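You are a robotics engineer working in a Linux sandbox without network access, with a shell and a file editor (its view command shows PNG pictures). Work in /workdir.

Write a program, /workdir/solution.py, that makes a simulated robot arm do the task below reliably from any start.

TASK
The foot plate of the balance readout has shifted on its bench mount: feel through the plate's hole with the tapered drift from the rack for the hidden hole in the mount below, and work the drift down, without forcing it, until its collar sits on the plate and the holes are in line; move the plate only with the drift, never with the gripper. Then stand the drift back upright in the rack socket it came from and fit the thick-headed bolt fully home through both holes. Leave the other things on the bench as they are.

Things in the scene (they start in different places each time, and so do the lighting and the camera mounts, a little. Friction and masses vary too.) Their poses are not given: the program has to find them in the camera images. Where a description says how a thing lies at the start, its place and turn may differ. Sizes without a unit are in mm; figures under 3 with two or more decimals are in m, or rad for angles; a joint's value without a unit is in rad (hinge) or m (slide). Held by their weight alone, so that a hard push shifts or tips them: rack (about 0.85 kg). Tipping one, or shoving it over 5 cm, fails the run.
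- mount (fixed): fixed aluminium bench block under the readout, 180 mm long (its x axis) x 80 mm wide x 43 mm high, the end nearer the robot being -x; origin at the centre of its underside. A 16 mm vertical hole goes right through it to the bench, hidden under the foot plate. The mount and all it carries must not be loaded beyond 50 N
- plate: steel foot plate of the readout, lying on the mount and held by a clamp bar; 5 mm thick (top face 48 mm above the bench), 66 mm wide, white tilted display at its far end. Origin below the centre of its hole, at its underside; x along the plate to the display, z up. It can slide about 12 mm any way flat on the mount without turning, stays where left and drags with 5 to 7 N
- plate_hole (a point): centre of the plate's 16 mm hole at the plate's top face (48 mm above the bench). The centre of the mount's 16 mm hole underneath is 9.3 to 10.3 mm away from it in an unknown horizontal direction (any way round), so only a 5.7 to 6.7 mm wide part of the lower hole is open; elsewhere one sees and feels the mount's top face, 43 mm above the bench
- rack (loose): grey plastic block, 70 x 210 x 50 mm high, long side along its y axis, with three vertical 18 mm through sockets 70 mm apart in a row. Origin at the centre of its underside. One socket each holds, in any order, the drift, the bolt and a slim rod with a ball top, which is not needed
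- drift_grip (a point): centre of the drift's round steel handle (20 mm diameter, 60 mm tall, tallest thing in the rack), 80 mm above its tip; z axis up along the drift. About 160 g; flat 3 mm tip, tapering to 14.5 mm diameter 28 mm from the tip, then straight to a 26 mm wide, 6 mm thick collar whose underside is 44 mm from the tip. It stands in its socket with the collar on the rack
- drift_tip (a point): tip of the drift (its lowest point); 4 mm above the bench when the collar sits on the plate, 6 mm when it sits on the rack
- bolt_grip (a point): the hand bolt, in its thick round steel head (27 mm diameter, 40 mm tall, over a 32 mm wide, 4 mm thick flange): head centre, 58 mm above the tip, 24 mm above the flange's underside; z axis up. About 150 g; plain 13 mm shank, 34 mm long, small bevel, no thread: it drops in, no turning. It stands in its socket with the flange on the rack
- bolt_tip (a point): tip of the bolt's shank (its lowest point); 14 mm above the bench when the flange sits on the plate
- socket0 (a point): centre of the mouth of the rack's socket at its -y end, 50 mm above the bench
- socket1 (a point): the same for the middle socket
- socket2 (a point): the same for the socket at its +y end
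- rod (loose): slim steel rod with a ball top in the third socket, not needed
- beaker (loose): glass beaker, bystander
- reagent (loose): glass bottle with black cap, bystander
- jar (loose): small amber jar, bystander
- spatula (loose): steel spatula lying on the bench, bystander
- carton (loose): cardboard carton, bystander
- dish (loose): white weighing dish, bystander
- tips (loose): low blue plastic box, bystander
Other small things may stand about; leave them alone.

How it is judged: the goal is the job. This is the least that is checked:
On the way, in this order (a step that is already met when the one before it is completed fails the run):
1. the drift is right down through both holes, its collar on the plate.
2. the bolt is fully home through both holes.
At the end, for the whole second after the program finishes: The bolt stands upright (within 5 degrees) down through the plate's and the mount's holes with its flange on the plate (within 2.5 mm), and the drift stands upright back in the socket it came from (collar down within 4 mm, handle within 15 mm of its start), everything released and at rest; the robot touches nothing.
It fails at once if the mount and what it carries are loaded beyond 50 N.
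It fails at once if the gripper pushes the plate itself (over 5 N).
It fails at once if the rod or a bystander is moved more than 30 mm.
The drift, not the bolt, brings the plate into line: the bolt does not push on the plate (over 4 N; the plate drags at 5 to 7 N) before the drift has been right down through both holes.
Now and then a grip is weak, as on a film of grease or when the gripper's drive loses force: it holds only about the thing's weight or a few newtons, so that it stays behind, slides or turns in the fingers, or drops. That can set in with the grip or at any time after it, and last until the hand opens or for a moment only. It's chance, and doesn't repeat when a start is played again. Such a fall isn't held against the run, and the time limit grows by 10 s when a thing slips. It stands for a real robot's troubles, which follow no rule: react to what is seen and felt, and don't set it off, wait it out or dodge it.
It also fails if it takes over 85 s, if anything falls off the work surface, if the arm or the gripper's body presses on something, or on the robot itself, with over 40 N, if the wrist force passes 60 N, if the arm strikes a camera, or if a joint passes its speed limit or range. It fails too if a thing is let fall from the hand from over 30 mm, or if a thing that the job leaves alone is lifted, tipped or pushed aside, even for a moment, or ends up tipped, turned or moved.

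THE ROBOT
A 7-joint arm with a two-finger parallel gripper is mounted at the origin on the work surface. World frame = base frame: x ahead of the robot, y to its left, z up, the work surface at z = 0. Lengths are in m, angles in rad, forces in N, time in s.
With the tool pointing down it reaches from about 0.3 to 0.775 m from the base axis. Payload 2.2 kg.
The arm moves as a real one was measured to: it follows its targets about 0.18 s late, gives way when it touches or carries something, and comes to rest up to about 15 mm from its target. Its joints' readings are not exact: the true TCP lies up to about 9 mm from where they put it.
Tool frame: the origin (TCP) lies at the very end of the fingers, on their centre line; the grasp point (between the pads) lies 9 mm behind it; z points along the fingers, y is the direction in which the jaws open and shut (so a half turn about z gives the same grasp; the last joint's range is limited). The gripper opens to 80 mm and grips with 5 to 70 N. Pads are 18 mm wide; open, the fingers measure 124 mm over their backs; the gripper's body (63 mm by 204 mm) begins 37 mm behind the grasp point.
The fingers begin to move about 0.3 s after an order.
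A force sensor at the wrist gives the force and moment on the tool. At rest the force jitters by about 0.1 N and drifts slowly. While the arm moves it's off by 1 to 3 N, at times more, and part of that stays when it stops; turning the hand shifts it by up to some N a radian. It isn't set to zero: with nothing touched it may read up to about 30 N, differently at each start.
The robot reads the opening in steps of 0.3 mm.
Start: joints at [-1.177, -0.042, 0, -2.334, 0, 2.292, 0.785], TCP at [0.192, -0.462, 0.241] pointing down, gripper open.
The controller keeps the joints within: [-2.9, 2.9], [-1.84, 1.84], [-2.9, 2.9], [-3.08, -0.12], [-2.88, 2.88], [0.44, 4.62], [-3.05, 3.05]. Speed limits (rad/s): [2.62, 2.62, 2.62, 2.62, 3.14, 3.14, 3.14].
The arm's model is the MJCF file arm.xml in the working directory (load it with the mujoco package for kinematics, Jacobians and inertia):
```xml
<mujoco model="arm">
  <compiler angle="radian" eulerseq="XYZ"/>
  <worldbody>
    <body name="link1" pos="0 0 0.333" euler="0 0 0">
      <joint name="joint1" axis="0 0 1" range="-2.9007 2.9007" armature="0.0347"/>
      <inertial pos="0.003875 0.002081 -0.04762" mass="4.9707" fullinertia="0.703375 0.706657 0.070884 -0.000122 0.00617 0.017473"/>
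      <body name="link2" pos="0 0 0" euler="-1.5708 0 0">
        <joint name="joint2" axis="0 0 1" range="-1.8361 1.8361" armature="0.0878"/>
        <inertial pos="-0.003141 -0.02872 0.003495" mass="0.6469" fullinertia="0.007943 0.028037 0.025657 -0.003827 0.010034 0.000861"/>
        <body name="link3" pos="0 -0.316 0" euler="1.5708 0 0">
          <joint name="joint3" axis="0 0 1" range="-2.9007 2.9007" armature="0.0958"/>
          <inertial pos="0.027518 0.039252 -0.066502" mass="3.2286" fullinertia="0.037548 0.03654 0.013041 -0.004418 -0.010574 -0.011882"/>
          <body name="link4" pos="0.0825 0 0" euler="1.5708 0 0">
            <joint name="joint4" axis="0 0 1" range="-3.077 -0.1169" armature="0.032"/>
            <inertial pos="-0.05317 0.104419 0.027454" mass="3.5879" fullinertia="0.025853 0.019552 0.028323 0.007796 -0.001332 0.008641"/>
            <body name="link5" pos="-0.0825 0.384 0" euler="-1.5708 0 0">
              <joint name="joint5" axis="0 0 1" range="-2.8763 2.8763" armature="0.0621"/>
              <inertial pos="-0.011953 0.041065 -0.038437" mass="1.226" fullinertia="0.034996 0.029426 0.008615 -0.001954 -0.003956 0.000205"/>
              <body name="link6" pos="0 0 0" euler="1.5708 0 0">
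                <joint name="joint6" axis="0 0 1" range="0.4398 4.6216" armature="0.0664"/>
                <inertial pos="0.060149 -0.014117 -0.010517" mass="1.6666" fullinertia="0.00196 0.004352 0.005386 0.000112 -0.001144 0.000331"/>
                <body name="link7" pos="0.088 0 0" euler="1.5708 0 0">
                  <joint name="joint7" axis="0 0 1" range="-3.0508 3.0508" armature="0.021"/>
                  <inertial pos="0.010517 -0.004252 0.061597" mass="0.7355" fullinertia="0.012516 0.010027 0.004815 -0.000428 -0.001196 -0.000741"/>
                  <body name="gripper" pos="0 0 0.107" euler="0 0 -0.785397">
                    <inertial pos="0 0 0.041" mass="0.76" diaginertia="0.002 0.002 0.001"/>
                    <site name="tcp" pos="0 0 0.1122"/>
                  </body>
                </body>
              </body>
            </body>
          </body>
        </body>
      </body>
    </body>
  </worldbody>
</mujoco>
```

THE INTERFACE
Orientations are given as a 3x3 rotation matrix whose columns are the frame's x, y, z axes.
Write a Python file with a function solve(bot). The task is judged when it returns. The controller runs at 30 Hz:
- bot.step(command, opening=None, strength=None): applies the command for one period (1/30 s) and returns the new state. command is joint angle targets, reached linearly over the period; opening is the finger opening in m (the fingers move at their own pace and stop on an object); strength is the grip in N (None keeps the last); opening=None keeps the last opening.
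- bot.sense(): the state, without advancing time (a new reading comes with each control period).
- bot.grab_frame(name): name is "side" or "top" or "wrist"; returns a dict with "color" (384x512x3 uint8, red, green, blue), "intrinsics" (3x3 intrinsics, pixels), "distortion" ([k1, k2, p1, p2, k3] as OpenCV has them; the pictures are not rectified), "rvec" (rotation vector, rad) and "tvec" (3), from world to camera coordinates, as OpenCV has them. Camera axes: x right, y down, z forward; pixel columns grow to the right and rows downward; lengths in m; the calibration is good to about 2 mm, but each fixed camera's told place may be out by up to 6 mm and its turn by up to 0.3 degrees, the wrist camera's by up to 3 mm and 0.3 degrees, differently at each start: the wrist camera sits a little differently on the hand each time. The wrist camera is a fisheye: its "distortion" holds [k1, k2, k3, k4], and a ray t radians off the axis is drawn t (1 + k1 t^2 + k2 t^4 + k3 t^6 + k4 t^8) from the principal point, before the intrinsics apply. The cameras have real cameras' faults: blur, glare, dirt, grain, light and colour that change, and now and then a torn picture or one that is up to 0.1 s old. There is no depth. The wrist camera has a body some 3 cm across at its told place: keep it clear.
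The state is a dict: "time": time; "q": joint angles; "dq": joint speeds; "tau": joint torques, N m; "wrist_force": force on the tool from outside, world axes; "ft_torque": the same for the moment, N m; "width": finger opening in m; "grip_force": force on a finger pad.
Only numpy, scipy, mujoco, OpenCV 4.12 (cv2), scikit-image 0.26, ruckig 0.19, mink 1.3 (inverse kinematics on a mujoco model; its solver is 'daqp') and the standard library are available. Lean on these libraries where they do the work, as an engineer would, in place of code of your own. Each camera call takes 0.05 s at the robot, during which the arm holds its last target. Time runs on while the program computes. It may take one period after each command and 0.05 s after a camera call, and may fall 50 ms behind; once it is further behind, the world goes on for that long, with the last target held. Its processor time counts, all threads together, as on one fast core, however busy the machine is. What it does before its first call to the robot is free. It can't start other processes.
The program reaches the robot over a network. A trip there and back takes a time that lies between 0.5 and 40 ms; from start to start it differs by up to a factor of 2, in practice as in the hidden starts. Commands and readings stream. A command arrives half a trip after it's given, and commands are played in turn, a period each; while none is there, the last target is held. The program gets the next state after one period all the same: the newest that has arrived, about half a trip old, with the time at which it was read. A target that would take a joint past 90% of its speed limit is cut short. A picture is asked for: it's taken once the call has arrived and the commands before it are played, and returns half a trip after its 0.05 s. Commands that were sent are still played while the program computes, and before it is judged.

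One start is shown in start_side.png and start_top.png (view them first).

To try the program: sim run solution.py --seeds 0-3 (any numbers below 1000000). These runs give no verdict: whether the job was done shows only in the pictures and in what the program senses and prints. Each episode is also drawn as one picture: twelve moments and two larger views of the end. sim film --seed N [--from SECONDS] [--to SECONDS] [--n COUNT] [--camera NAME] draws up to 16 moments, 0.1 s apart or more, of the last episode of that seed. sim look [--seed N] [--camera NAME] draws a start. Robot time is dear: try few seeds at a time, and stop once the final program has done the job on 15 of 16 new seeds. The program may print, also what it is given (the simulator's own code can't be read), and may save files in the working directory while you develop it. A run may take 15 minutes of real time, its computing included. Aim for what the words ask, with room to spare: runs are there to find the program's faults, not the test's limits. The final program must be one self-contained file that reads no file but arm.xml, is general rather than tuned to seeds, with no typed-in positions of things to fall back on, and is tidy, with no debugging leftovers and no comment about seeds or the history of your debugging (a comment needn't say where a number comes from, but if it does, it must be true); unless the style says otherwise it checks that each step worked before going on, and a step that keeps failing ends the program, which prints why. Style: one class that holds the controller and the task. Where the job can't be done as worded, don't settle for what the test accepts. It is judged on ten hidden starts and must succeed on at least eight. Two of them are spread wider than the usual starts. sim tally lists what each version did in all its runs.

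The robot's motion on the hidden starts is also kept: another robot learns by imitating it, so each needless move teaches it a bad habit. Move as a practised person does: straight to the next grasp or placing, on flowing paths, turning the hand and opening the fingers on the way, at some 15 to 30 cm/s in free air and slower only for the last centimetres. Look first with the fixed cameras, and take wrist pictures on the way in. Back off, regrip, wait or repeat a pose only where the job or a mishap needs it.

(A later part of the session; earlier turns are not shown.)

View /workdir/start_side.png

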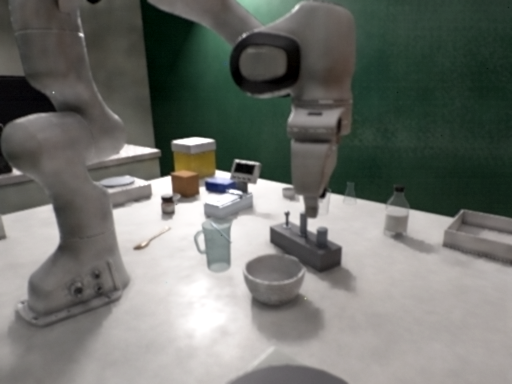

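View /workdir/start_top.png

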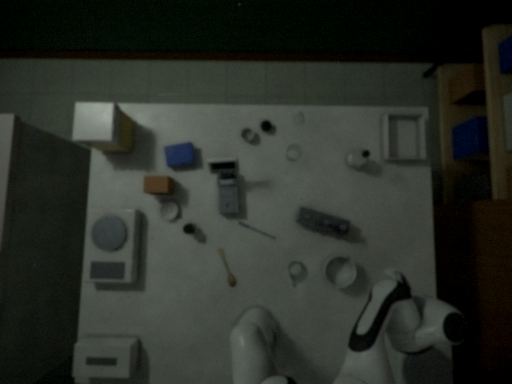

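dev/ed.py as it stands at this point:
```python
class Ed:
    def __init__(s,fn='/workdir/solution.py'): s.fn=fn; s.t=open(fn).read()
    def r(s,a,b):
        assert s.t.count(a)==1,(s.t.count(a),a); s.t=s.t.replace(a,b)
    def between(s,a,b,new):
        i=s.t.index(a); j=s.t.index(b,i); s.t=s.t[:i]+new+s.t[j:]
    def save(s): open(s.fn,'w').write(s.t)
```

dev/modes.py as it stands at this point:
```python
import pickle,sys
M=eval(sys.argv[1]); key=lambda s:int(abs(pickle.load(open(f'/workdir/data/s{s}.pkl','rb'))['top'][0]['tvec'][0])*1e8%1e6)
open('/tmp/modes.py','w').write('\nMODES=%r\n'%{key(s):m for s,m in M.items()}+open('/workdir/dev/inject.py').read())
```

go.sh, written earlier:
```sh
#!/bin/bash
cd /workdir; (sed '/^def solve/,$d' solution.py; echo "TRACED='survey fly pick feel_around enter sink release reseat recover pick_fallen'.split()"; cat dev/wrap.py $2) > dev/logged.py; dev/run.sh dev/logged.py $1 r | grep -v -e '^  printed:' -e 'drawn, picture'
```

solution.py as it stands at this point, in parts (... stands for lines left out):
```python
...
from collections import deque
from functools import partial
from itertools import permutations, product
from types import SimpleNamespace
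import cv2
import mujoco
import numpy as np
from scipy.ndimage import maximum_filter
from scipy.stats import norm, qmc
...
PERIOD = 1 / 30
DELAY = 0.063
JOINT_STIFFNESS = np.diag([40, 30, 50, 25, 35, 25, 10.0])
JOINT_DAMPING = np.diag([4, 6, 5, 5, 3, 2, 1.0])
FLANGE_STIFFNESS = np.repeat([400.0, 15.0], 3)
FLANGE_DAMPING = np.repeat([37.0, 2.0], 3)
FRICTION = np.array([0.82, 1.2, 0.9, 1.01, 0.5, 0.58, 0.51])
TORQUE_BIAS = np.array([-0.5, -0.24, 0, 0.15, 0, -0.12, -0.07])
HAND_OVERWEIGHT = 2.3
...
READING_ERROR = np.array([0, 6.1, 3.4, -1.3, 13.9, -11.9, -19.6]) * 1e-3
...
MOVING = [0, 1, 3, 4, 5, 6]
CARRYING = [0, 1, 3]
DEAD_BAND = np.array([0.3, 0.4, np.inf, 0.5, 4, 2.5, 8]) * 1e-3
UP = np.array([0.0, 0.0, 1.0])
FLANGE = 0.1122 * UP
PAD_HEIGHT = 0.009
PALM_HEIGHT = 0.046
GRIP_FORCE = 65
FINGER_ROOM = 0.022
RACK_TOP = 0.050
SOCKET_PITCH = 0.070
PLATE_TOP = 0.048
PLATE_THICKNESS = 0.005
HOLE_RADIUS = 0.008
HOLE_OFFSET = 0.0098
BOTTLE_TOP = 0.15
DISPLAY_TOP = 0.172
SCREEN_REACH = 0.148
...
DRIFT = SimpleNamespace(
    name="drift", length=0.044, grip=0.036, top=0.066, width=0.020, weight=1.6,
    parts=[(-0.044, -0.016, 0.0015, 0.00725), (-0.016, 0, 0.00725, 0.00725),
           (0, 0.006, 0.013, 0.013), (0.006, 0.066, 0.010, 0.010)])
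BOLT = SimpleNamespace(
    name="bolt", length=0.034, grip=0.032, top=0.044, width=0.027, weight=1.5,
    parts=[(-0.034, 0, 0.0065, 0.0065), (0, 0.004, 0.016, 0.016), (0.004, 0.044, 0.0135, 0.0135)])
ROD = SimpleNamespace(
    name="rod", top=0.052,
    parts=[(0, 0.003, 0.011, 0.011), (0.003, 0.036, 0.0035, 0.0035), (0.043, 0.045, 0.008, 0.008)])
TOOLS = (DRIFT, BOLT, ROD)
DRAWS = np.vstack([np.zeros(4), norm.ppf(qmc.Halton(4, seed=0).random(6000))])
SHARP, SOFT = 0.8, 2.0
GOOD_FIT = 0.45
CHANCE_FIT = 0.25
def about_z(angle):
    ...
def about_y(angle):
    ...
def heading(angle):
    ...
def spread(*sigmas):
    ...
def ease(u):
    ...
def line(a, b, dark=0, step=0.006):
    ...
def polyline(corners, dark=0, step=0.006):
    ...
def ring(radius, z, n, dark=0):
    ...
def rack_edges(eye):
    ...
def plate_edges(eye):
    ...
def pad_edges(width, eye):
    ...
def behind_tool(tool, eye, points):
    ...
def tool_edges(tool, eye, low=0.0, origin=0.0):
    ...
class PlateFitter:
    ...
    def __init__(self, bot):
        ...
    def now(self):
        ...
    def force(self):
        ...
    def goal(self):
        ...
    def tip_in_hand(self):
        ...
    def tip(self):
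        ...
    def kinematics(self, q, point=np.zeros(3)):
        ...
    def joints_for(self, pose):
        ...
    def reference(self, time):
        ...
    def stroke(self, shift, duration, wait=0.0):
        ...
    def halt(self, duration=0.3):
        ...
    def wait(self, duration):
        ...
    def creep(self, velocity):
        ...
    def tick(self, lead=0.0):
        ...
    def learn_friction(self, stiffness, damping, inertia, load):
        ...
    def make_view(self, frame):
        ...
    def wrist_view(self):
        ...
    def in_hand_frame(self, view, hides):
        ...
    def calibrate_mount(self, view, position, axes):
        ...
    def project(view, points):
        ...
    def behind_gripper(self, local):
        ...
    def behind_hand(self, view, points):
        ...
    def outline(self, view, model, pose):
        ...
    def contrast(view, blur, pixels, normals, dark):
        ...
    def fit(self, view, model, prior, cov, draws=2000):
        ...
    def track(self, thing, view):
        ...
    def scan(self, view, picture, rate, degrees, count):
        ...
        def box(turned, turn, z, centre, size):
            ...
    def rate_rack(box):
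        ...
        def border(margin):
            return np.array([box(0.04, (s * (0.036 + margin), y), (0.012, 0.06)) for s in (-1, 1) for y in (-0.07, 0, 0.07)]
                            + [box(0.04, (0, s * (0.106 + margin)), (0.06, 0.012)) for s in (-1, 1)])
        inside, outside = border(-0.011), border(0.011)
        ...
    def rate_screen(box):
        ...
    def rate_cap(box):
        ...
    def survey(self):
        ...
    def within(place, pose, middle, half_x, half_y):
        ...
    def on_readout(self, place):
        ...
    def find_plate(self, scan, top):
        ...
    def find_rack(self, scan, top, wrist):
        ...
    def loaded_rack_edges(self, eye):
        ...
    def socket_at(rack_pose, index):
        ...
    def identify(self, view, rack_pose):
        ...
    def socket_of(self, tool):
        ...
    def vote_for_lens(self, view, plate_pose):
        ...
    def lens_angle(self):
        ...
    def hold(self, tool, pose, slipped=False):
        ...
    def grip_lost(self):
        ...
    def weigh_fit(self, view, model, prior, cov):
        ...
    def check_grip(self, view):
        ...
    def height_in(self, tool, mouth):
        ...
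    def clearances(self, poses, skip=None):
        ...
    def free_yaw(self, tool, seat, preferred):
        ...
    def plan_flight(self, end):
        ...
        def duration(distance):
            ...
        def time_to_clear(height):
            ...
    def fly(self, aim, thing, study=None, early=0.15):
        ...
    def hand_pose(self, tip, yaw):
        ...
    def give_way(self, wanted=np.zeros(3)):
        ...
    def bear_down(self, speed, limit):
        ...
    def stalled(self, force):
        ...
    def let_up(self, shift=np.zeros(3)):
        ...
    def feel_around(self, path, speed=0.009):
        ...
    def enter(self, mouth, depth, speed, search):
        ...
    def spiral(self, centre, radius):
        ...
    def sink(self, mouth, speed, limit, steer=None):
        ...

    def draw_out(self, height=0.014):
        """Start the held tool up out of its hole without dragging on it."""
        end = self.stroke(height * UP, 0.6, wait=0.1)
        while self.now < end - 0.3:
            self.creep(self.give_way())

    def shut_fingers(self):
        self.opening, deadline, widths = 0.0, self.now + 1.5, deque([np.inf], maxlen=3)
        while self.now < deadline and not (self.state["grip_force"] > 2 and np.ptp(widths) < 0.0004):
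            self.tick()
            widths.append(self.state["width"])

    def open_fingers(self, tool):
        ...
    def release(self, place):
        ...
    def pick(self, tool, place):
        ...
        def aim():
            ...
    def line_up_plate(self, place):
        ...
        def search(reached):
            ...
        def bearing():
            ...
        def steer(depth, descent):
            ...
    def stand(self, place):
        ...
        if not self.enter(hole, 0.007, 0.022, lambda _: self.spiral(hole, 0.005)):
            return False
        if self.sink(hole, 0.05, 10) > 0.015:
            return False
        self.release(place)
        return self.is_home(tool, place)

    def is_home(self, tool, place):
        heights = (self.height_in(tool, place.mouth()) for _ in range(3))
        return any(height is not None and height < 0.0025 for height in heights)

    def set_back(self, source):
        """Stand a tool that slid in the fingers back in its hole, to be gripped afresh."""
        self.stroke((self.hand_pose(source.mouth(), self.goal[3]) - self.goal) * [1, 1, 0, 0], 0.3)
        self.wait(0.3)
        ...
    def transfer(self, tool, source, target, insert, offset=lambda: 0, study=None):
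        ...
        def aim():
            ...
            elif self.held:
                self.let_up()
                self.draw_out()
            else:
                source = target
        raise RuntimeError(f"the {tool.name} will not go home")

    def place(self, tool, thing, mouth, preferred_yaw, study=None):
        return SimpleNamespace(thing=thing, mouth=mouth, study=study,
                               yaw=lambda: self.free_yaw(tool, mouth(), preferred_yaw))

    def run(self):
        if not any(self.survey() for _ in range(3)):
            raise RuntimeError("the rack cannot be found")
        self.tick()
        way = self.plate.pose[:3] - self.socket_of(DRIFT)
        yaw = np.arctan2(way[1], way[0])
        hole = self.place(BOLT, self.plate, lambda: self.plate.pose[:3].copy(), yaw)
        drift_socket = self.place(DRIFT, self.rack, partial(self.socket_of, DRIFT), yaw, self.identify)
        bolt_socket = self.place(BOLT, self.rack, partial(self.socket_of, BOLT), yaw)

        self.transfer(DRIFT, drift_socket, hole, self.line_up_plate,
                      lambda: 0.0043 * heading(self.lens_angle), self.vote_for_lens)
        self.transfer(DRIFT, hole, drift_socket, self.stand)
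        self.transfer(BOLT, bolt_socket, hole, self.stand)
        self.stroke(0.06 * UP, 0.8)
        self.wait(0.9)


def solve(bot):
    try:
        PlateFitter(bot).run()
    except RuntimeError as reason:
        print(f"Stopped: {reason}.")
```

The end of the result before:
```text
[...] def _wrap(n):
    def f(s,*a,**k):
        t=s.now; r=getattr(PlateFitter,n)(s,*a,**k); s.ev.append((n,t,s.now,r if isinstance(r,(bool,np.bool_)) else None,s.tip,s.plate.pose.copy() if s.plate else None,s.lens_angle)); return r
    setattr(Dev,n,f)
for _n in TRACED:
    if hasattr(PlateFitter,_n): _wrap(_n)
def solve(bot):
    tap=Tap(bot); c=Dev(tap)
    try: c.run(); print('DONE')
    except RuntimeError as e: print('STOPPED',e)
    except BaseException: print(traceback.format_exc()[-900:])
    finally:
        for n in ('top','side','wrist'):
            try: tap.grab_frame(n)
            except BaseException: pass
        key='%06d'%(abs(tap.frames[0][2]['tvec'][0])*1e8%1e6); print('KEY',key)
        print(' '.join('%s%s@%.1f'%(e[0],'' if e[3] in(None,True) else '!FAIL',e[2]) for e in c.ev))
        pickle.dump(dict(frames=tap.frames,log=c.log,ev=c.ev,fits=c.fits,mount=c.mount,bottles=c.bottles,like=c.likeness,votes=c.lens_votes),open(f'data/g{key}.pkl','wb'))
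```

```bash
cd /workdir && cat dev/show.py; python dev/show.py 13 10 15; python - <<'E'
import pickle,sys,numpy as np
sys.path.insert(0,'.')
for s in (13,14,15):
    d=pickle.load(open(f'data/r{s}.pkl','rb'))
    print(s,[(e[0],round(e[2],1)) for e in d['ev']])
    for f in d['fits']:
        if f['k']=='plate': print(round(f['t'],2),round(f['score'],2),f['seen'] is not None,np.round(f['pose'][:3]*1e3,1),np.round(np.sqrt(np.diag(f['cov']))*1e3,2))
E
```

View /tmp/w.png

```text
from off import *
s=sys.argv[1]; D=pickle.load(open(f'/workdir/data/r{s}.pkl','rb')); L=D['log']
t=np.array([l['t'] for l in L]); k=np.ones(len(t),bool) if len(sys.argv)<3 else (t>float(sys.argv[2]))&(t<float(sys.argv[3]))
A=lambda n:np.array([l[n] for l in L])[k]; t=t[k]; tip=A('tip')
e=[e for e in D['ev'] if e[2]<=t[-1] and e[0]=='fly']; o=e[-1][4] if e else tip[0]
plot([('tip z, ref',t,np.c_[tip[:,2],A('rtip')[:,2]]*1e3),('tip xy rel',t,np.clip(np.c_[(tip-o)[:,:2],(A('rtip')-o)[:,:2]]*1e3,-15,15)),('ref-tip',t,np.clip((A('rtip')-tip)*1e3,-10,10)),('F',t,np.clip(A('F') if len(sys.argv)>2 else A('raw')-A('raw')[0],-30,30)),('speed',t,np.linalg.norm(np.gradient(A('p'),t,axis=0),axis=1)),('w mm,g',t,np.c_[A('w')*1e3,A('g')])],'/tmp/p.png',H=200)
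c=S.PlateFitter(Fake({'s':D['frames'][0][1]})); c.mount=D['mount']; ims=[]
print('mount',c.mount.error)
for f in D['fits']:
    if not t[0]<=f['t']<=t[-1]+.2: continue
    if f['k']=='grip': print('   %.2f grip'%f['t'],f['held'].pose*1e3,np.round(f['score'],2),f['ok'])
    else: print('%.2f'%f['t'],f['k'],None if f['seen'] is None else f['seen']*1e3,f['pose']*1e3,np.sqrt(np.diag(f['cov']))[:3]*1e3,'%.2f'%f['score'],f['lens'].argmax()*5)
    _,st,fr=D['frames'][f['i']]; c.bot=Fake({'s':st,'wrist':[fr]}); c.state=st; c.held=f['held']; v=c.wrist_view()
    if f['k']=='grip':
        T=c.held.tool; im=overlay(c,fr,c.in_hand_frame(v,c.behind_gripper),[(S.partial(S.tool_edges,T,low=-1,origin=T.grip),c.held.pose)],3,(80,110),[0,0,-.03])
    elif f['k']=='plate': im=overlay(c,fr,v,[(S.plate_edges,f['pose'])],3,(80,110),f['pose'][:3])
    else: continue
    cv2.putText(im,'%.1f'%f['t'],(2,14),0,.5,(255,255,0)); ims.append(im)
if ims: sheet(ims[:40],8)
for e in D['ev']: print(e[0],'%.2f %.2f'%e[1:3],e[3],e[4]*1e3,e[5]*1e3,round(np.degrees(e[6])))
mount [ 0.0003 -0.0012  0.0004]
11.49 plate None [ 554.9288   48.4215   48.1215 -174.2435] [1.7914 1.8047 0.5386] 0.38 195
11.78 plate None [ 554.9288   48.4215   48.1215 -174.2435] [1.7914 1.8047 0.5386] 0.40 195
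12.10 plate None [ 554.9288   48.4215   48.1215 -174.2435] [1.7914 1.8047 0.5386] 0.37 195
12.38 plate None [ 554.9288   48.4215   48.1215 -174.2435] [1.7914 1.8047 0.5386] 0.40 195
12.70 plate None [ 554.9288   48.4215   48.1215 -174.2435] [1.7914 1.8047 0.5386] 0.40 195
12.98 plate None [ 554.9288   48.4215   48.1215 -174.2435] [1.7914 1.8047 0.5386] 0.40 195
13.29 plate None [ 554.9288   48.4215   48.1215 -174.2435] [1.7914 1.8047 0.5386] 0.41 195
13.61 plate None [ 554.9288   48.4215   48.1215 -174.2435] [1.7914 1.8047 0.5386] 0.40 195
survey 0.00 0.21 True [ 192.8633 -455.8476  235.5567] [ 572.0161   60.5382   48.0018 -190.1355] 0
fly 0.88 3.17 True [ 529.3169 -258.0914   95.0657] [ 572.0161   60.5382   48.0018 -190.1355] 0
pick 0.88 3.83 True [ 528.9241 -259.274     5.7746] [ 572.0161   60.5382   48.0018 -190.1355] 0
fly 3.83 6.14 True [563.0489  53.8627  60.8983] [ 564.2931   51.3114   48.1215 -174.2435] 195
feel_around 7.54 8.11 True [557.1954  49.8948  40.1911] [ 564.2931   51.3114   48.1215 -174.2435] 195
enter 6.14 8.21 True [558.2889  49.6762  39.5413] [ 564.2931   51.3114   48.1215 -174.2435] 195
release 10.78 11.21 None [554.5852  48.6883  74.5337] [ 554.9288   48.4215   48.1215 -174.2435] 195
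13 [('survey', 0.2), ('fly', 3.2), ('pick', 3.8), ('fly', 6.1), ('feel_around', 8.1), ('enter', 8.2), ('release', 11.2)]
5.47 0.67 True [564.4  56.1  48.1] [0.75 4.65 0.48 4.97]
5.76 0.71 True [564.3  52.9  48.1] [0.37 2.33 0.49 3.33]
6.04 0.71 True [564.3  51.3  48.1] [0.38 0.44 0.49 2.75]
11.49 0.38 False [554.9  48.4  48.1] [1.79 1.8  0.54 3.14]
11.78 0.4 False [554.9  48.4  48.1] [1.79 1.8  0.54 3.14]
12.1 0.37 False [554.9  48.4  48.1] [1.79 1.8  0.54 3.14]
12.38 0.4 False [554.9  48.4  48.1] [1.79 1.8  0.54 3.14]
12.7 0.4 False [554.9  48.4  48.1] [1.79 1.8  0.54 3.14]
12.98 0.4 False [554.9  48.4  48.1] [1.79 1.8  0.54 3.14]
13.29 0.41 False [554.9  48.4  48.1] [1.79 1.8  0.54 3.14]
13.61 0.4 False [554.9  48.4  48.1] [1.79 1.8  0.54 3.14]
14 [('survey', 0.2), ('fly', 3.6), ('pick', 4.3), ('fly', 6.5), ('enter', 7.9), ('release', 10.9)]
5.74 0.64 True [490.2 -15.3  48. ] [2.   4.79 0.48 4.99]
6.03 0.69 True [491.3 -17.4  48. ] [1.52 3.46 0.5  3.64]
6.34 0.71 True [492.3 -20.7  48. ] [0.53 0.79 0.52 2.86]
6.47 0.73 True [492.3 -20.9  48. ] [0.34 0.4  0.51 2.5 ]
11.22 0.46 False [496.9 -12.2  48. ] [1.77 1.79 0.55 2.9 ]
11.5 0.4 False [496.9 -12.2  48. ] [1.78 1.79 0.55 2.91]
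11.82 0.4 False [496.9 -12.2  48. ] [1.78 1.79 0.55 2.91]
12.13 0.41 False [496.9 -12.2  48. ] [1.78 1.79 0.55 2.91]
12.43 0.41 False [496.9 -12.2  48. ] [1.78 1.79 0.55 2.91]
12.74 0.42 False [496.9 -12.2  48. ] [1.78 1.79 0.55 2.91]
13.03 0.4 False [496.9 -12.2  48. ] [1.78 1.79 0.55 2.91]
13.34 0.4 False [496.9 -12.2  48. ] [1.78 1.79 0.55 2.91]
15 [('survey', 0.2), ('fly', 2.9), ('pick', 3.5), ('fly', 6.6), ('enter', 7.9), ('release', 11.6)]
5.64 0.65 True [656.3  48.2  48. ] [1.95 4.27 0.48 4.9 ]
5.92 0.68 True [655.6  47.   48. ] [1.37 2.94 0.49 3.38]
6.21 0.69 True [654.8  45.7  48. ] [0.45 0.89 0.49 2.69]
6.53 0.69 True [654.8  45.9  48. ] [0.34 0.4  0.5  2.45]
11.95 0.4 False [664.6  45.6  48. ] [1.74 1.75 0.54 2.8 ]
12.23 0.42 False [664.6  45.6  48. ] [1.74 1.75 0.54 2.8 ]
12.55 0.44 False [664.6  45.6  48. ] [1.74 1.75 0.54 2.8 ]
12.87 0.4 False [664.6  45.6  48. ] [1.74 1.75 0.54 2.8 ]
13.16 0.4 False [664.6  45.6  48. ] [1.74 1.75 0.54 2.8 ]
13.47 0.41 False [664.6  45.6  48. ] [1.74 1.75 0.54 2.8 ]
13.78 0.4 False [664.6  45.6  48. ] [1.74 1.75 0.54 2.8 ]
14.09 0.41 False [664.6  45.6  48. ] [1.74 1.75 0.54 2.8 ]
```

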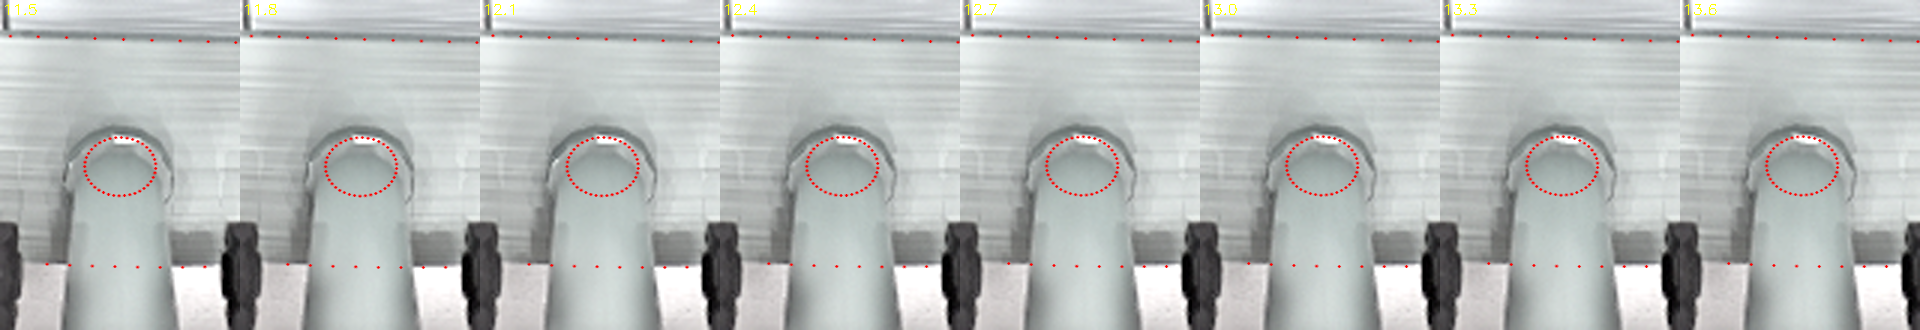

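```bash
cd /workdir && python - <<'E'
import sys; sys.path.insert(0,'dev')
from ed import Ed
e=Ed()
e.r('''def plate_edges(eye):
    """The plate and the display's screen, from the centre of the plate's hole."""''','''def plate_edges(eye, tool=None):
    """The plate and the display's screen, from the centre of the hole, in which a tool may stand."""''')
e.r('''    return np.vstack([polyline(rim), polyline(screen + screen[:1], 1), ring(0.0085, 0, 40, 1)])
''','''    hole = tool_edges(tool, eye)[::2] if tool else ring(0.0085, 0, 40, 1)
    return np.vstack([polyline(rim), polyline(screen + screen[:1], 1), hole])
''')
e.r("cov=cov, edges=plate_edges, seen_from=None)","cov=cov, edges=self.loaded_plate_edges, seen_from=None)")
e.r('''    def loaded_rack_edges(self, eye):''','''    def stands_at(self, tool, mouth):
        stand = self.stands[tool.name]
        return stand is not None and np.allclose(stand(), mouth)

    def loaded_plate_edges(self, eye):
        return plate_edges(eye, next((tool for tool in TOOLS if self.stands_at(tool, self.plate.pose[:3])), None))

    def loaded_rack_edges(self, eye):''')
e.r('''            stand = self.stands[tool.name]
            at_home = stand and np.allclose(stand(), self.socket_of(tool))
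''','''            at_home = self.stands_at(tool, self.socket_of(tool))
''')
e.save()
E
python dev/modes.py "{13:('drift','True','weak',999),14:('drift','v>.1',.0,3),15:('drift','ent==1 and z<.012',.001,42)}"; dev/go.sh 13-15 /tmp/modes.py
```

```text
seed 13: ran (26.54 s, 0.59 s of it while the program computed)
  peaks : {'wrist_N': 13.17, 'joint_speed': 0.49}
    MODE ('drift', 'True', 'weak', 999)
    inject at 3.7833
    left -0.5 F [-1.8 -0.7  9.8] off [-10.1  -3.3] lens 195 felt 198 SLIPPED
    left -0.7 F [ 5.5  3.1 10.8] off [-11.7  -3.7] lens 195 felt 197 
    left -0.1 F [-0.8  0.4  4.2] off [ 0.3 -0.1]  
    height drift 0.0 [0.54 0.52 0.47 0.14]
    left -0.3 F [-2.1 -0.2  4.1] off [-0.1 -0.2]  
    height bolt 0.0 [0.55 0.46 0.43 0.3 ]
    DONE
    survey@0.2 fly@3.1 pick@3.8 fly@6.1 feel_around@8.1 enter@8.2 release@11.2 fly@11.5 pick@12.1 fly@15.3 enter@16.2 release@17.9 fly@19.2 pick@19.9 fly@21.7 enter@22.6 release@24.1
seed 14: ran (25.95 s, 0.55 s of it while the program computed)
  peaks : {'wrist_N': 11.99, 'joint_speed': 0.53}
    MODE ('drift', 'v>.1', 0.0, 3)
    inject at 4.9583
    left 1.6 F [-1.6 -1.1  8.3] off [3.3 7.6] lens 65 felt 66 SLIPPED
    left -0.0 F [-5.7 -9.1  7.2] off [ 4.5 10. ] lens 65 felt 65 
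    left 0.4 F [-0.6  0.9  4.3] off [ 0.5 -0.1]  
    height drift -0.1 [0.63 0.63 0.57 0.3 ]
    left -0.2 F [-1.1  0.   4.3] off [0.1 0.1]  
    height bolt 0.1 [0.54 0.46 0.51 0.47]
    DONE
    survey@0.2 fly@3.5 pick@4.2 fly@6.5 enter@7.8 release@10.6 fly@10.9 pick@11.5 fly@14.6 enter@15.6 release@17.3 fly@18.8 pick@19.4 fly@21.1 enter@22.1 release@23.5
seed 15: ran (28.62 s, 0.54 s of it while the program computed)
  peaks : {'wrist_N': 14.38, 'joint_speed': 0.53}
    MODE ('drift', 'ent==1 and z<.012', 0.001, 42)
    inject at 9.4167
    left -8.3 F [-3.3  0.8  9. ] off [11.2  0.5] lens 14 felt 2 SLIPPED
    left 0.0 F [-11.5  -0.3   7.9] off [11.6  0. ] lens 14 felt 0 
    left -0.2 F [-0.6  0.6  4.6] off [0.3 0. ]  
    height drift -0.1 [0.49 0.47 0.46 0.2 ]
    left -0.1 F [-1.  -0.4  4.4] off [0.3 0.1]  
    height bolt 0.1 [0.55 0.42 0.48 0.45]
    DONE
    survey@0.2 fly@2.8 pick@3.5 fly@6.5 enter@7.8 release@11.6 fly@11.9 pick@12.5 fly@16.6 enter@17.5 release@19.3 fly@20.7 pick@21.4 fly@23.7 enter@24.7 release@26.2
3 run
```

```bash
cd /workdir && python dev/modes.py "{19:('drift','ent==1 and vz>.01 and z<.02',.004,999),20:('bolt','ent==2 and z<.044',.004,999),21:('drift','ent==1 and v>.1',.0005,2),22:('bolt','v>.1',.0005,2),23:('drift','ent==2 and z<.03',.004,999)}"; dev/go.sh 19-23 /tmp/modes.py
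```

```text
seed 19: ran (37.93 s, 0.71 s of it while the program computed)
  peaks : {'wrist_N': 11.55, 'joint_speed': 0.41}
    MODE ('drift', 'ent==1 and vz>.01 and z<.02', 0.004, 999)
    left -0.8 F [-1.6  9.5  7.5] off [ -0.2 -14.8] lens 275 felt 269 
    inject at 13.5833
    left -6.4 F [-0.3  0.1  4.4] off [0.3 0.2]  SLIPPED
    height drift 0.2 [0.56 0.56 0.14 0.04]
    left 0.7 F [-0.4  0.3  4.1] off [0.5 0.1]  
    height drift 0.4 [0.55 0.54 0.53 0.27]
    left -1.2 F [-0.8 -0.4  4.1] off [ 0.9 -1.6]  
    height bolt 0.2 [0.55 0.55 0.37 0.22]
    DONE
    survey@0.2 fly@3.6 pick@4.3 fly@7.1 feel_around@10.5 enter@10.5 fly!FAIL@14.2 enter@18.1 release@20.3 set_back@20.4 fly@21.4 pick@22.0 fly@24.8 enter@25.7 release@27.4 fly@28.8 pick@29.5 fly@33.0 enter@34.0 release@35.5
seed 20: ran (33.3 s, 0.72 s of it while the program computed)
  peaks : {'wrist_N': 14.55, 'joint_speed': 0.37}
    MODE ('bolt', 'ent==2 and z<.044', 0.004, 999)
    left -0.1 F [-11.6   4.1   8.4] off [10.9 -5.5] lens 330 felt 333 
    left -0.2 F [-0.4  0.2  4.2] off [0.5 0. ]  
    height drift 0.0 [0.54 0.53 0.49 0.32]
    inject at 16.8167
    left -19.8 F [-0.4  0.4  4.2] off [0.  0.1]  SLIPPED
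    height bolt 0.2 [0.4  0.57 0.29 0.03]
    left -0.2 F [-1.  -0.4  4. ] off [0.3 0.3]  
    height bolt 0.2 [0.55 0.58 0.45 0.17]
    DONE
    survey@0.2 fly@3.6 pick@4.2 fly@6.1 enter@7.4 fly@12.3 enter@13.2 release@14.9 fly@16.1 pick@16.8 fly!FAIL@17.4 enter@22.0 release@25.1 set_back@25.1 fly@25.5 pick@26.1 fly@28.4 enter@29.4 release@30.9
seed 21: ran (27.48 s, 0.69 s of it while the program computed)
  peaks : {'wrist_N': 16.35, 'joint_speed': 0.49}
    MODE ('drift', 'ent==1 and v>.1', 0.0005, 2)
    left -0.8 F [-11.9  -2.5  10.1] off [11.   2.3] lens 29 felt 11 
    inject at 12.4583
    left 1.7 F [0.1 0.7 4.3] off [ 0.7 -0.1]  SLIPPED
    height drift -0.0 [0.55 0.55 0.55 0.27]
    left -1.6 F [-1.  -0.2  4. ] off [0.4 0.2]  
    height bolt -0.1 [0.6  0.47 0.41 0.48]
    DONE
    survey@0.2 fly@3.4 pick@4.0 fly@7.3 enter@8.6 fly@14.8 enter@15.7 release@17.3 fly@18.5 pick@19.1 fly@22.5 enter@23.4 release@25.1
seed 22: ran (24.29 s, 0.57 s of it while the program computed)
  peaks : {'wrist_N': 15.43, 'joint_speed': 0.42}
    MODE ('bolt', 'v>.1', 0.0005, 2)
    left -0.7 F [-12.7   1.    9.4] off [11.5 -1.7] lens 350 felt 351 
    left 0.1 F [-0.3  0.1  4.2] off [0.5 0. ]  
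    height drift -0.1 [0.61 0.61 0.56 0.18]
    inject at 17.8
    left 1.7 F [-0.3  0.   4. ] off [0.6 0. ]  SLIPPED
    height bolt 0.1 [0.64 0.64 0.47 0.25]
    DONE
    survey@0.2 fly@3.4 pick@4.0 fly@6.1 enter@7.4 fly@12.3 enter@13.3 release@15.0 fly@16.4 pick@17.1 fly@19.6 enter@20.6 release@21.9
seed 23: ran (26.65 s, 0.69 s of it while the program computed)
  peaks : {'wrist_N': 13.83, 'joint_speed': 0.35}
    MODE ('drift', 'ent==2 and z<.03', 0.004, 999)
    left 0.8 F [-9.  -7.5  7.7] off [9.1 8.1] lens 45 felt 41 
    inject at 14.8083
    left -8.7 F [-0.2  0.3  4.9] off [ 1.  -0.2]  SLIPPED
    height drift -0.2 [0.51 0.51 0.33 0.18]
    left 0.4 F [-1.   0.2  4.3] off [ 0.6 -0.4]  
    height bolt -0.0 [0.59 0.53 0.5  0.44]
    DONE
    survey@0.2 fly@3.4 pick@4.1 fly@6.6 enter@7.9 fly@13.5 enter@14.4 release@16.8 fly@18.1 pick@18.8 fly@21.8 enter@22.7 release@24.2
5 run
```

```bash
cd /workdir && cat dev/moved.py; python dev/moved.py 13 14 15 19 20 21 22 23; python dev/show.py 19 6 14.5 | tail -30
```

View /tmp/p.png

```text
from off import *
for s in sys.argv[1:]:
    D=pickle.load(open(f'/workdir/data/r{s}.pkl','rb')); P=[f for f in D['fits'] if f['k']=='plate']
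    a=[f for f in P if f['held'] and f['held'].tool.name=='drift']; b=[f for f in P if f['held'] and f['held'].tool.name=='bolt']
    if a and b:
        v=(b[-1]['pose']-a[-1]['pose'])*1e3; ang=np.degrees(np.arctan2(v[1],v[0]))%360
        print(s,'moved %.1f at %.0f, lens err %.0f'%(np.hypot(*v[:2]),ang,(a[-1]['lens'].argmax()*5-ang+180)%360-180),'min scores',{k:round(min(f['score'] for f in D['fits'] if f['k']==k),2) for k in('rack','plate')})
13 moved 10.3 at 197, lens err -2 min scores {'rack': np.float64(0.59), 'plate': np.float64(0.5)}
14 moved 9.3 at 64, lens err 1 min scores {'rack': np.float64(0.47), 'plate': np.float64(0.52)}
15 moved 10.1 at 357, lens err 18 min scores {'rack': np.float64(0.56), 'plate': np.float64(0.51)}
19 moved 9.7 at 266, lens err 9 min scores {'rack': 0.0, 'plate': np.float64(0.45)}
20 moved 10.9 at 335, lens err 0 min scores {'rack': np.float64(0.6), 'plate': np.float64(0.7)}
21 moved 9.6 at 19, lens err 11 min scores {'rack': np.float64(0.57), 'plate': np.float64(0.63)}
22 moved 10.2 at 354, lens err -4 min scores {'rack': np.float64(0.55), 'plate': np.float64(0.66)}
23 moved 10.3 at 44, lens err 6 min scores {'rack': np.float64(0.46), 'plate': np.float64(0.65)}
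   6.12 grip [-0.1095  0.056   9.3375  1.9285] [0.75 0.75 0.73 0.72 0.75] True
6.12 plate [ 624.7801  159.6043   48.5912 -320.4687] [ 624.9088  161.6085   48.0562 -320.47  ] [0.5673 4.9089 0.4761] 0.65 0
   6.42 grip [-0.1243  0.0679  9.3393  2.3722] [0.73 0.73 0.71 0.7  0.73] True
6.42 plate [ 623.506   158.3176   48.6795 -319.1652] [ 623.6728  159.7415   48.133  -319.5163] [0.4111 3.5799 0.4952] 0.71 110
   6.72 grip [-0.0679  0.0815  9.3172  1.8513] [0.52 0.53 0.52 0.41 0.53] True
6.72 plate [ 622.977   158.2215   48.5674 -321.3688] [ 623.0776  158.1556   48.182  -320.4562] [0.3956 1.9018 0.4936] 0.68 270
   7.02 grip [-0.0648  0.0693  9.3186  1.8724] [0.52 0.53 0.52 0.41 0.52] True
7.02 plate [ 622.9093  158.4073   48.5845 -319.4026] [ 623.0317  158.3336   48.1798 -320.0139] [0.3539 0.4524 0.4876] 0.72 275
   14.13 grip [-0.0648  0.0693  9.3186  1.8724] [0.29 0.22 0.33 0.36 0.3 ] True
   14.25 grip [  0.0418   0.1298   9.4613 197.021 ] [0.16 0.2  0.22 0.22 0.39] False
survey 0.00 0.21 True [ 192.8706 -455.8452  235.5761] [ 625.1363  164.9709   47.9934 -335.4939] 0
fly 0.85 3.65 True [ 607.2714 -243.3272   84.0584] [ 625.1363  164.9709   47.9934 -335.4939] 0
pick 0.85 4.32 True [ 607.3142 -243.4249    5.5109] [ 625.1363  164.9709   47.9934 -335.4939] 0
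fly 4.32 7.12 True [626.8298 155.7357  62.5836] [ 623.0317  158.3336   48.1798 -320.0139] 275
feel_around 8.58 10.52 True [620.9464 152.5305  39.422 ] [ 623.0317  158.3336   48.1798 -320.0139] 275
enter 7.12 10.52 True [620.9464 152.5305  39.422 ] [ 623.0317  158.3336   48.1798 -320.0139] 275
fly 13.68 14.25 False [622.4571 127.5131  75.9429] [ 622.9237  148.5342   48.1798 -320.0139] 275
enter 14.88 18.15 True [623.1122 148.8055  40.791 ] [ 622.9237  148.5342   48.1798 -320.0139] 275
release 19.92 20.32 None [623.8157 164.0536  66.9967] [ 622.9237  148.5342   48.1798 -320.0139] 275
set_back 14.55 20.37 None [623.8206 164.0903  67.0318] [ 622.9237  148.5342   48.1798 -320.0139] 275
fly 20.37 21.36 True [624.2588 148.5871  94.6075] [ 623.1339  148.7574   48.163  -320.9254] 275
pick 20.37 22.02 True [623.16   148.9486   4.1633] [ 623.1339  148.7574   48.163  -320.9254] 275
fly 22.02 24.75 True [ 608.3233 -243.2521   61.5512] [ 623.1339  148.7574   48.163  -320.9254] 275
enter 24.75 25.68 True [ 607.7421 -242.9454   42.2566] [ 623.1339  148.7574   48.163  -320.9254] 275
release 26.92 27.35 None [ 608.1305 -242.842    78.5151] [ 623.1339  148.7574   48.163  -320.9254] 275
fly 27.40 28.82 True [ 606.7802 -383.9446   89.3713] [ 623.1339  148.7574   48.163  -320.9254] 275
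pick 27.40 29.49 True [ 606.7675 -384.05     15.4058] [ 623.1339  148.7574   48.163  -320.9254] 275
fly 29.49 32.96 True [623.5941 148.9651  58.6249] [ 622.3384  148.6736   48.3152 -320.253 ] 275
enter 32.96 33.96 True [622.4311 147.8282  40.8909] [ 622.3384  148.6736   48.3152 -320.253 ] 275
release 35.09 35.52 None [623.1301 146.8683  70.8278] [ 622.3384  148.6736   48.3152 -320.253 ] 275
```

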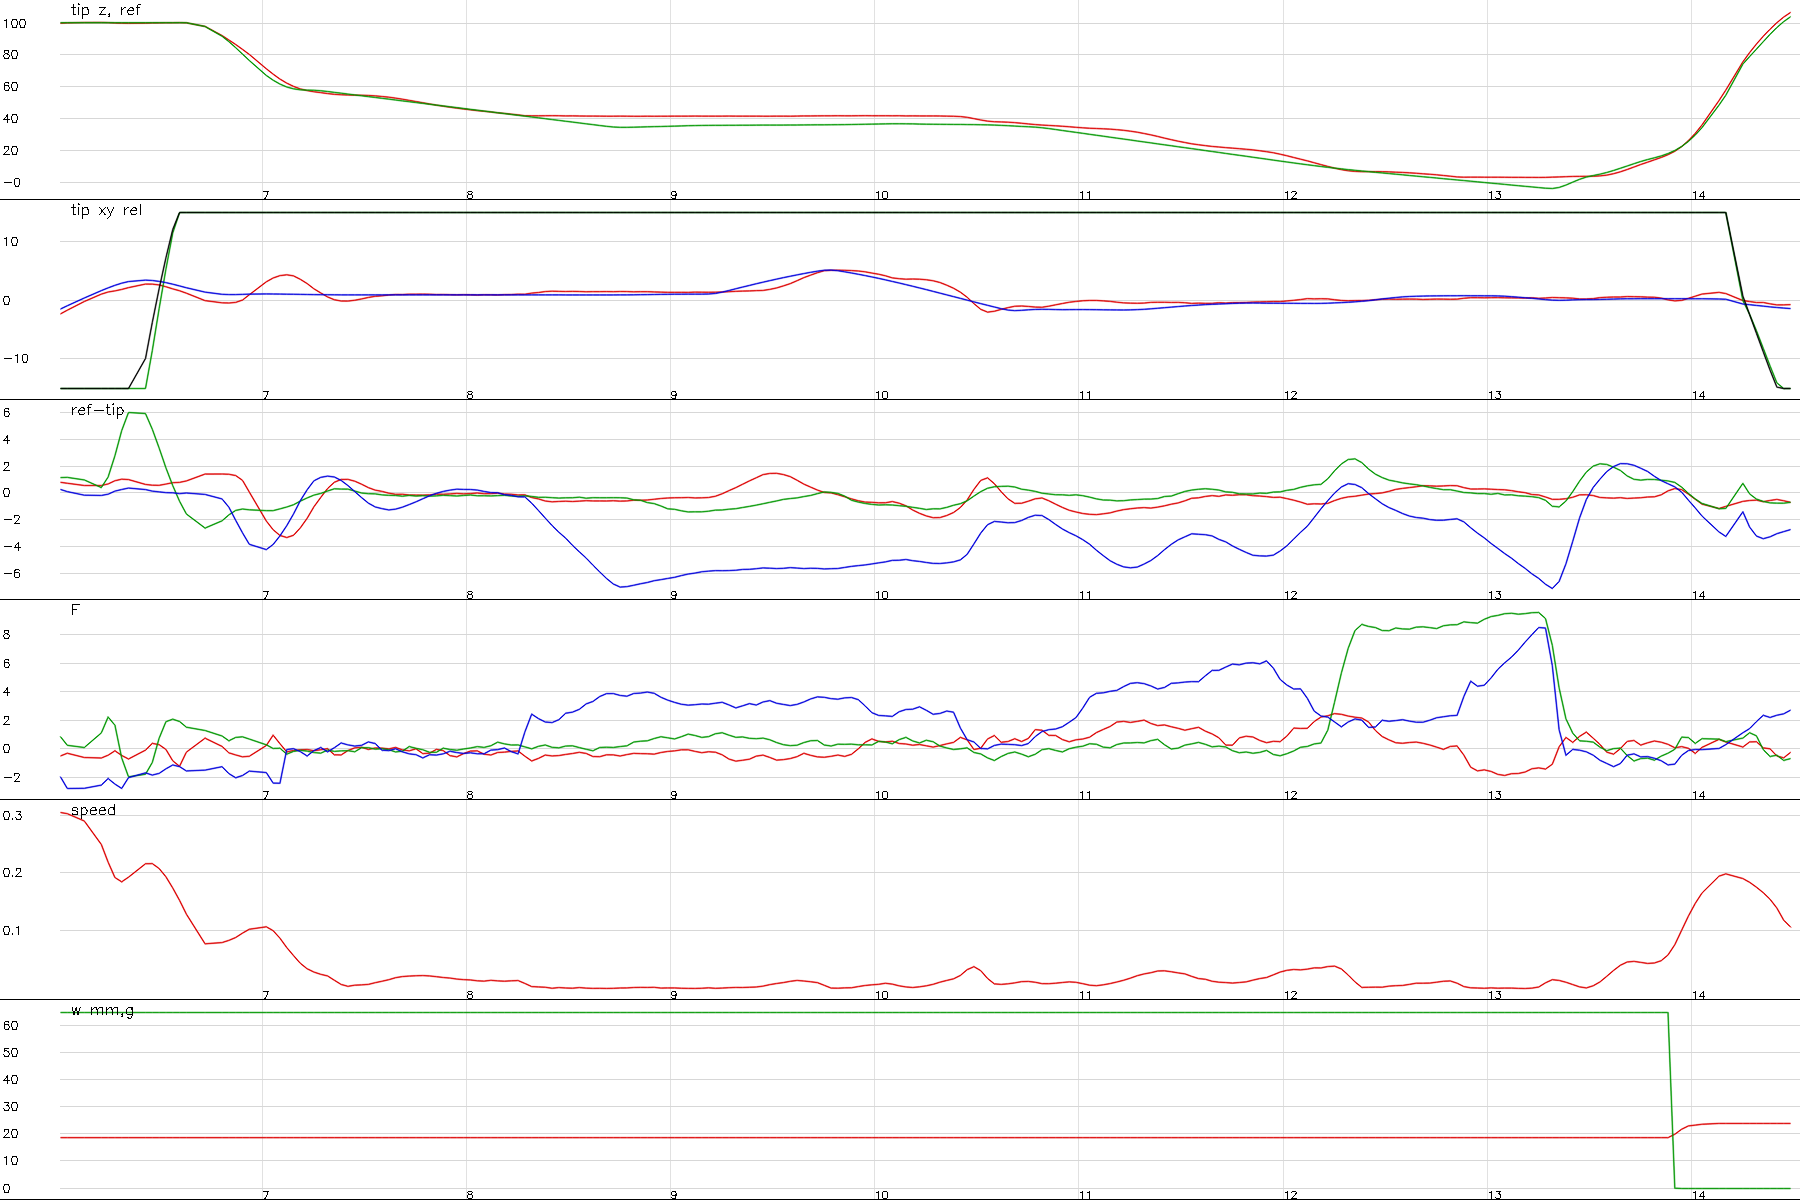

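```bash
cd /workdir && python - <<'E'
import sys; sys.path.insert(0,'dev')
from ed import Ed
e=Ed()
e.r('''            return np.array([box(0.04, (s * (0.036 + margin), y), (0.012, 0.06)) for s in (-1, 1) for y in (-0.07, 0, 0.07)]
                            + [box(0.04, (0, s * (0.106 + margin)), (0.06, 0.012)) for s in (-1, 1)])
''','''            sides = [box(0.04, (s * (0.036 + margin), y), (0.012, 0.06)) for s in (-1, 1) for y in (-0.07, 0, 0.07)]
            return np.array(sides + [box(0.04, (0, s * (0.106 + margin)), (0.06, 0.012)) for s in (-1, 1)])
''')
e.r('"the rack cannot be found"','"the readout or the rack cannot be found"')
e.r('''    def shut_fingers(self):
''','''    def shut_fingers(self):
''')
e.r('''    def is_home(self, tool, place):
''','''    def is_home(self, tool, place):
        """Whether the wrist camera sees the released tool with its collar down."""
''')
e.r('''    def place(self, tool, thing, mouth, preferred_yaw, study=None):
''','''    def place(self, tool, thing, mouth, preferred_yaw, study=None):
        """A hole in a tracked thing, with the hand's turn for working there."""
''')
e.r('''        print(f"Stopped: {reason}.")
''','''        print(f"Stopped: {reason}.")
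    else:
        print("The plate is in line, the drift is back in its socket and the bolt is home.")
''')
e.save()
import ast,re
t=open('solution.py').read()
print([ (i+1,len(l)) for i,l in enumerate(t.splitlines()) if len(l)>120])
tree=ast.parse(t)
names=set()
for n in ast.walk(tree):
    if isinstance(n,ast.FunctionDef): names.add(n.name)
    if isinstance(n,ast.Name) and isinstance(n.ctx,ast.Store): names.add(n.id)
    if isinstance(n,ast.Attribute) and isinstance(n.ctx,ast.Store): names.add(n.attr)
    if isinstance(n,ast.alias): names.add(n.asname or n.name)
    if isinstance(n,ast.keyword) and n.arg: names.add(n.arg)
print([n for n in names if len(re.findall(r'\b'+n+r'\b',t))<2])
E
sim run solution.py --seeds 100-107
```

```text
[]
['default', 'indexing', 'rcond', 'flags', 'weights', '__init__', 'seed']
seed 100: ran (26.59 s, 0.7 s of it while the program computed)
  peaks (forces smoothed over 0.04 s; joint_speed as a share of its limit): {'wrist_N': 12.18, 'joint_speed': 0.6}
  printed:
    The plate is in line, the drift is back in its socket and the bolt is home.
seed 101: ran (24.87 s, 0.71 s of it while the program computed)
  peaks (forces smoothed over 0.04 s; joint_speed as a share of its limit): {'wrist_N': 12.23, 'joint_speed': 0.4}
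  printed:
    The plate is in line, the drift is back in its socket and the bolt is home.
seed 102: ran (23.13 s, 0.6 s of it while the program computed)
  peaks (forces smoothed over 0.04 s; joint_speed as a share of its limit): {'wrist_N': 13.65, 'joint_speed': 0.45}
  printed:
    The plate is in line, the drift is back in its socket and the bolt is home.
seed 103: ran (23.36 s, 0.64 s of it while the program computed)
  peaks (forces smoothed over 0.04 s; joint_speed as a share of its limit): {'wrist_N': 12.03, 'joint_speed': 0.27}
  printed:
    The plate is in line, the drift is back in its socket and the bolt is home.
seed 104: ran (27.02 s, 0.54 s of it while the program computed)
  peaks (forces smoothed over 0.04 s; joint_speed as a share of its limit): {'wrist_N': 12.71, 'joint_speed': 0.6}
  printed:
    The plate is in line, the drift is back in its socket and the bolt is home.
seed 105: ran (27.83 s, 0.76 s of it while the program computed)
  peaks (forces smoothed over 0.04 s; joint_speed as a share of its limit): {'wrist_N': 14.9, 'joint_speed': 0.6}
  printed:
    The plate is in line, the drift is back in its socket and the bolt is home.
seed 106: ran (23.07 s, 0.61 s of it while the program computed)
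  peaks (forces smoothed over 0.04 s; joint_speed as a share of its limit): {'wrist_N': 11.8, 'joint_speed': 0.45}
  printed:
    The plate is in line, the drift is back in its socket and the bolt is home.
seed 107: ran (26.68 s, 0.58 s of it while the program computed)
  peaks (forces smoothed over 0.04 s; joint_speed as a share of its limit): {'wrist_N': 16.27, 'joint_speed': 0.49}
  printed:
    The plate is in line, the drift is back in its socket and the bolt is home.
seed 100 drawn, picture: /workdir/pics/film_118_100.png
seed 101 drawn, picture: /workdir/pics/film_118_101.png
seed 102 drawn, picture: /workdir/pics/film_118_102.png
seed 103 drawn, picture: /workdir/pics/film_118_103.png
seed 104 drawn, picture: /workdir/pics/film_118_104.png
seed 105 drawn, picture: /workdir/pics/film_118_105.png
seed 106 drawn, picture: /workdir/pics/film_118_106.png
seed 107 drawn, picture: /workdir/pics/film_118_107.png
8 run
```

View /workdir/pics/film_118_105.png

```bash
cd /workdir && sim run solution.py --seeds 108-115
```

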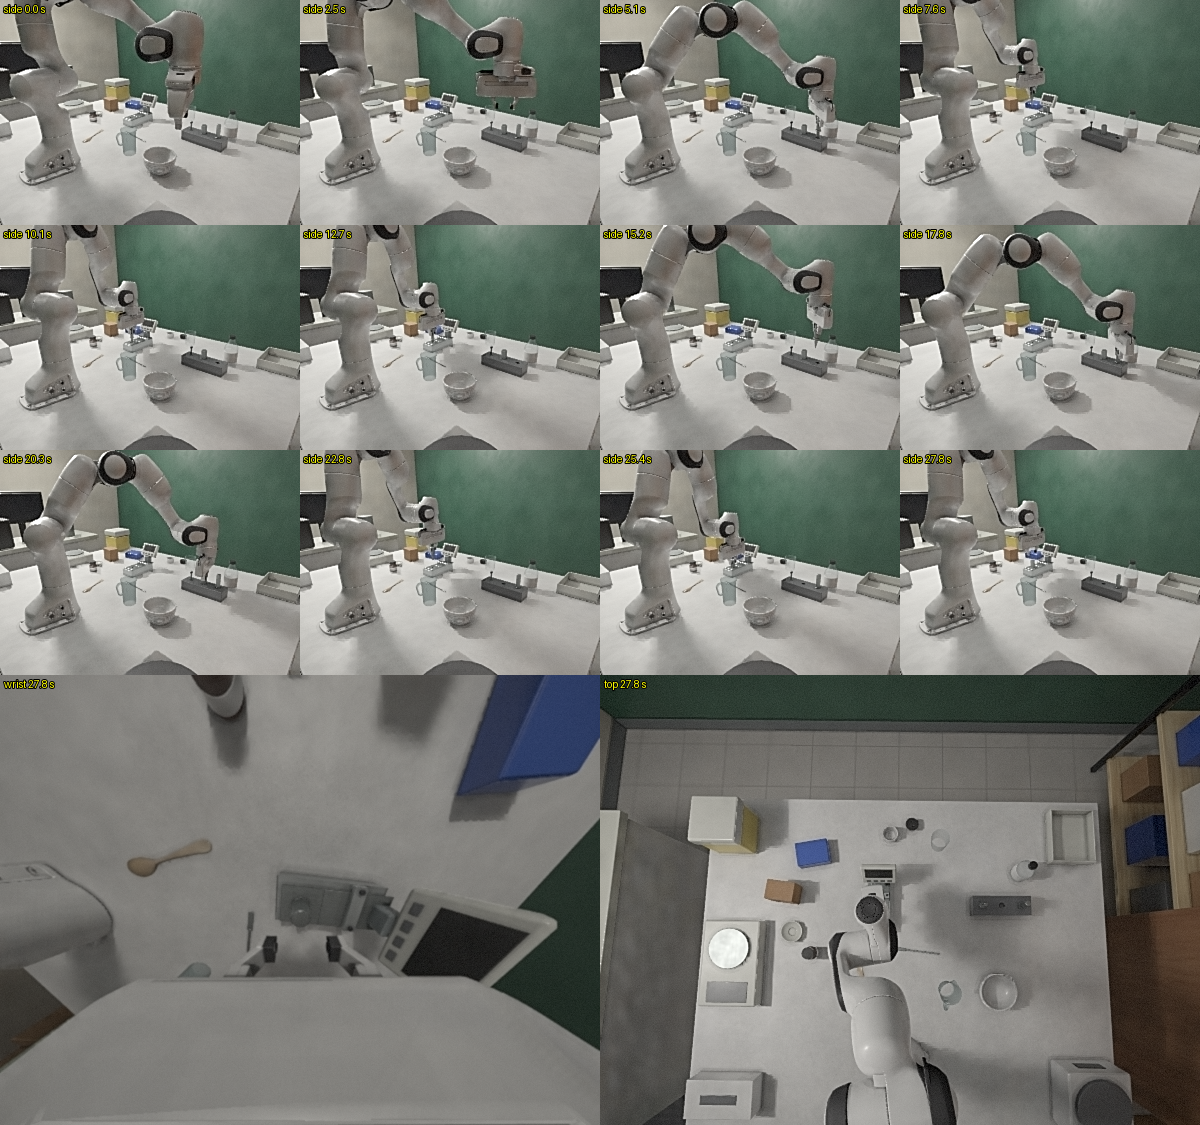

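```text
seed 108: ran (25.99 s, 0.73 s of it while the program computed)
  peaks (forces smoothed over 0.04 s; joint_speed as a share of its limit): {'wrist_N': 14.49, 'joint_speed': 0.55}
  printed:
    The plate is in line, the drift is back in its socket and the bolt is home.
seed 109: ran (25.69 s, 0.62 s of it while the program computed)
  peaks (forces smoothed over 0.04 s; joint_speed as a share of its limit): {'wrist_N': 14.93, 'joint_speed': 0.54}
  printed:
    The plate is in line, the drift is back in its socket and the bolt is home.
seed 110: ran (26.47 s, 0.77 s of it while the program computed)
  peaks (forces smoothed over 0.04 s; joint_speed as a share of its limit): {'wrist_N': 12.15, 'joint_speed': 0.46}
  printed:
    The plate is in line, the drift is back in its socket and the bolt is home.
seed 111: ran (26.57 s, 0.72 s of it while the program computed)
  peaks (forces smoothed over 0.04 s; joint_speed as a share of its limit): {'wrist_N': 12.95, 'joint_speed': 0.53}
  printed:
    The plate is in line, the drift is back in its socket and the bolt is home.
seed 112: ran (25.92 s, 0.65 s of it while the program computed)
  peaks (forces smoothed over 0.04 s; joint_speed as a share of its limit): {'wrist_N': 11.54, 'joint_speed': 0.39}
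  printed:
    The plate is in line, the drift is back in its socket and the bolt is home.
seed 113: ran (24.42 s, 0.63 s of it while the program computed)
  peaks (forces smoothed over 0.04 s; joint_speed as a share of its limit): {'wrist_N': 17.69, 'joint_speed': 0.51}
  printed:
    The plate is in line, the drift is back in its socket and the bolt is home.
seed 114: ran (26.87 s, 0.62 s of it while the program computed)
  peaks (forces smoothed over 0.04 s; joint_speed as a share of its limit): {'wrist_N': 15.53, 'joint_speed': 0.6}
  printed:
    The plate is in line, the drift is back in its socket and the bolt is home.
seed 115: ran (26.45 s, 0.63 s of it while the program computed)
  peaks (forces smoothed over 0.04 s; joint_speed as a share of its limit): {'wrist_N': 11.65, 'joint_speed': 0.56}
  printed:
    The plate is in line, the drift is back in its socket and the bolt is home.
seed 108 drawn, picture: /workdir/pics/film_126_108.png
seed 109 drawn, picture: /workdir/pics/film_126_109.png
seed 110 drawn, picture: /workdir/pics/film_126_110.png
seed 111 drawn, picture: /workdir/pics/film_126_111.png
seed 112 drawn, picture: /workdir/pics/film_126_112.png
seed 113 drawn, picture: /workdir/pics/film_126_113.png
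seed 114 drawn, picture: /workdir/pics/film_126_114.png
seed 115 drawn, picture: /workdir/pics/film_126_115.png
8 run
```

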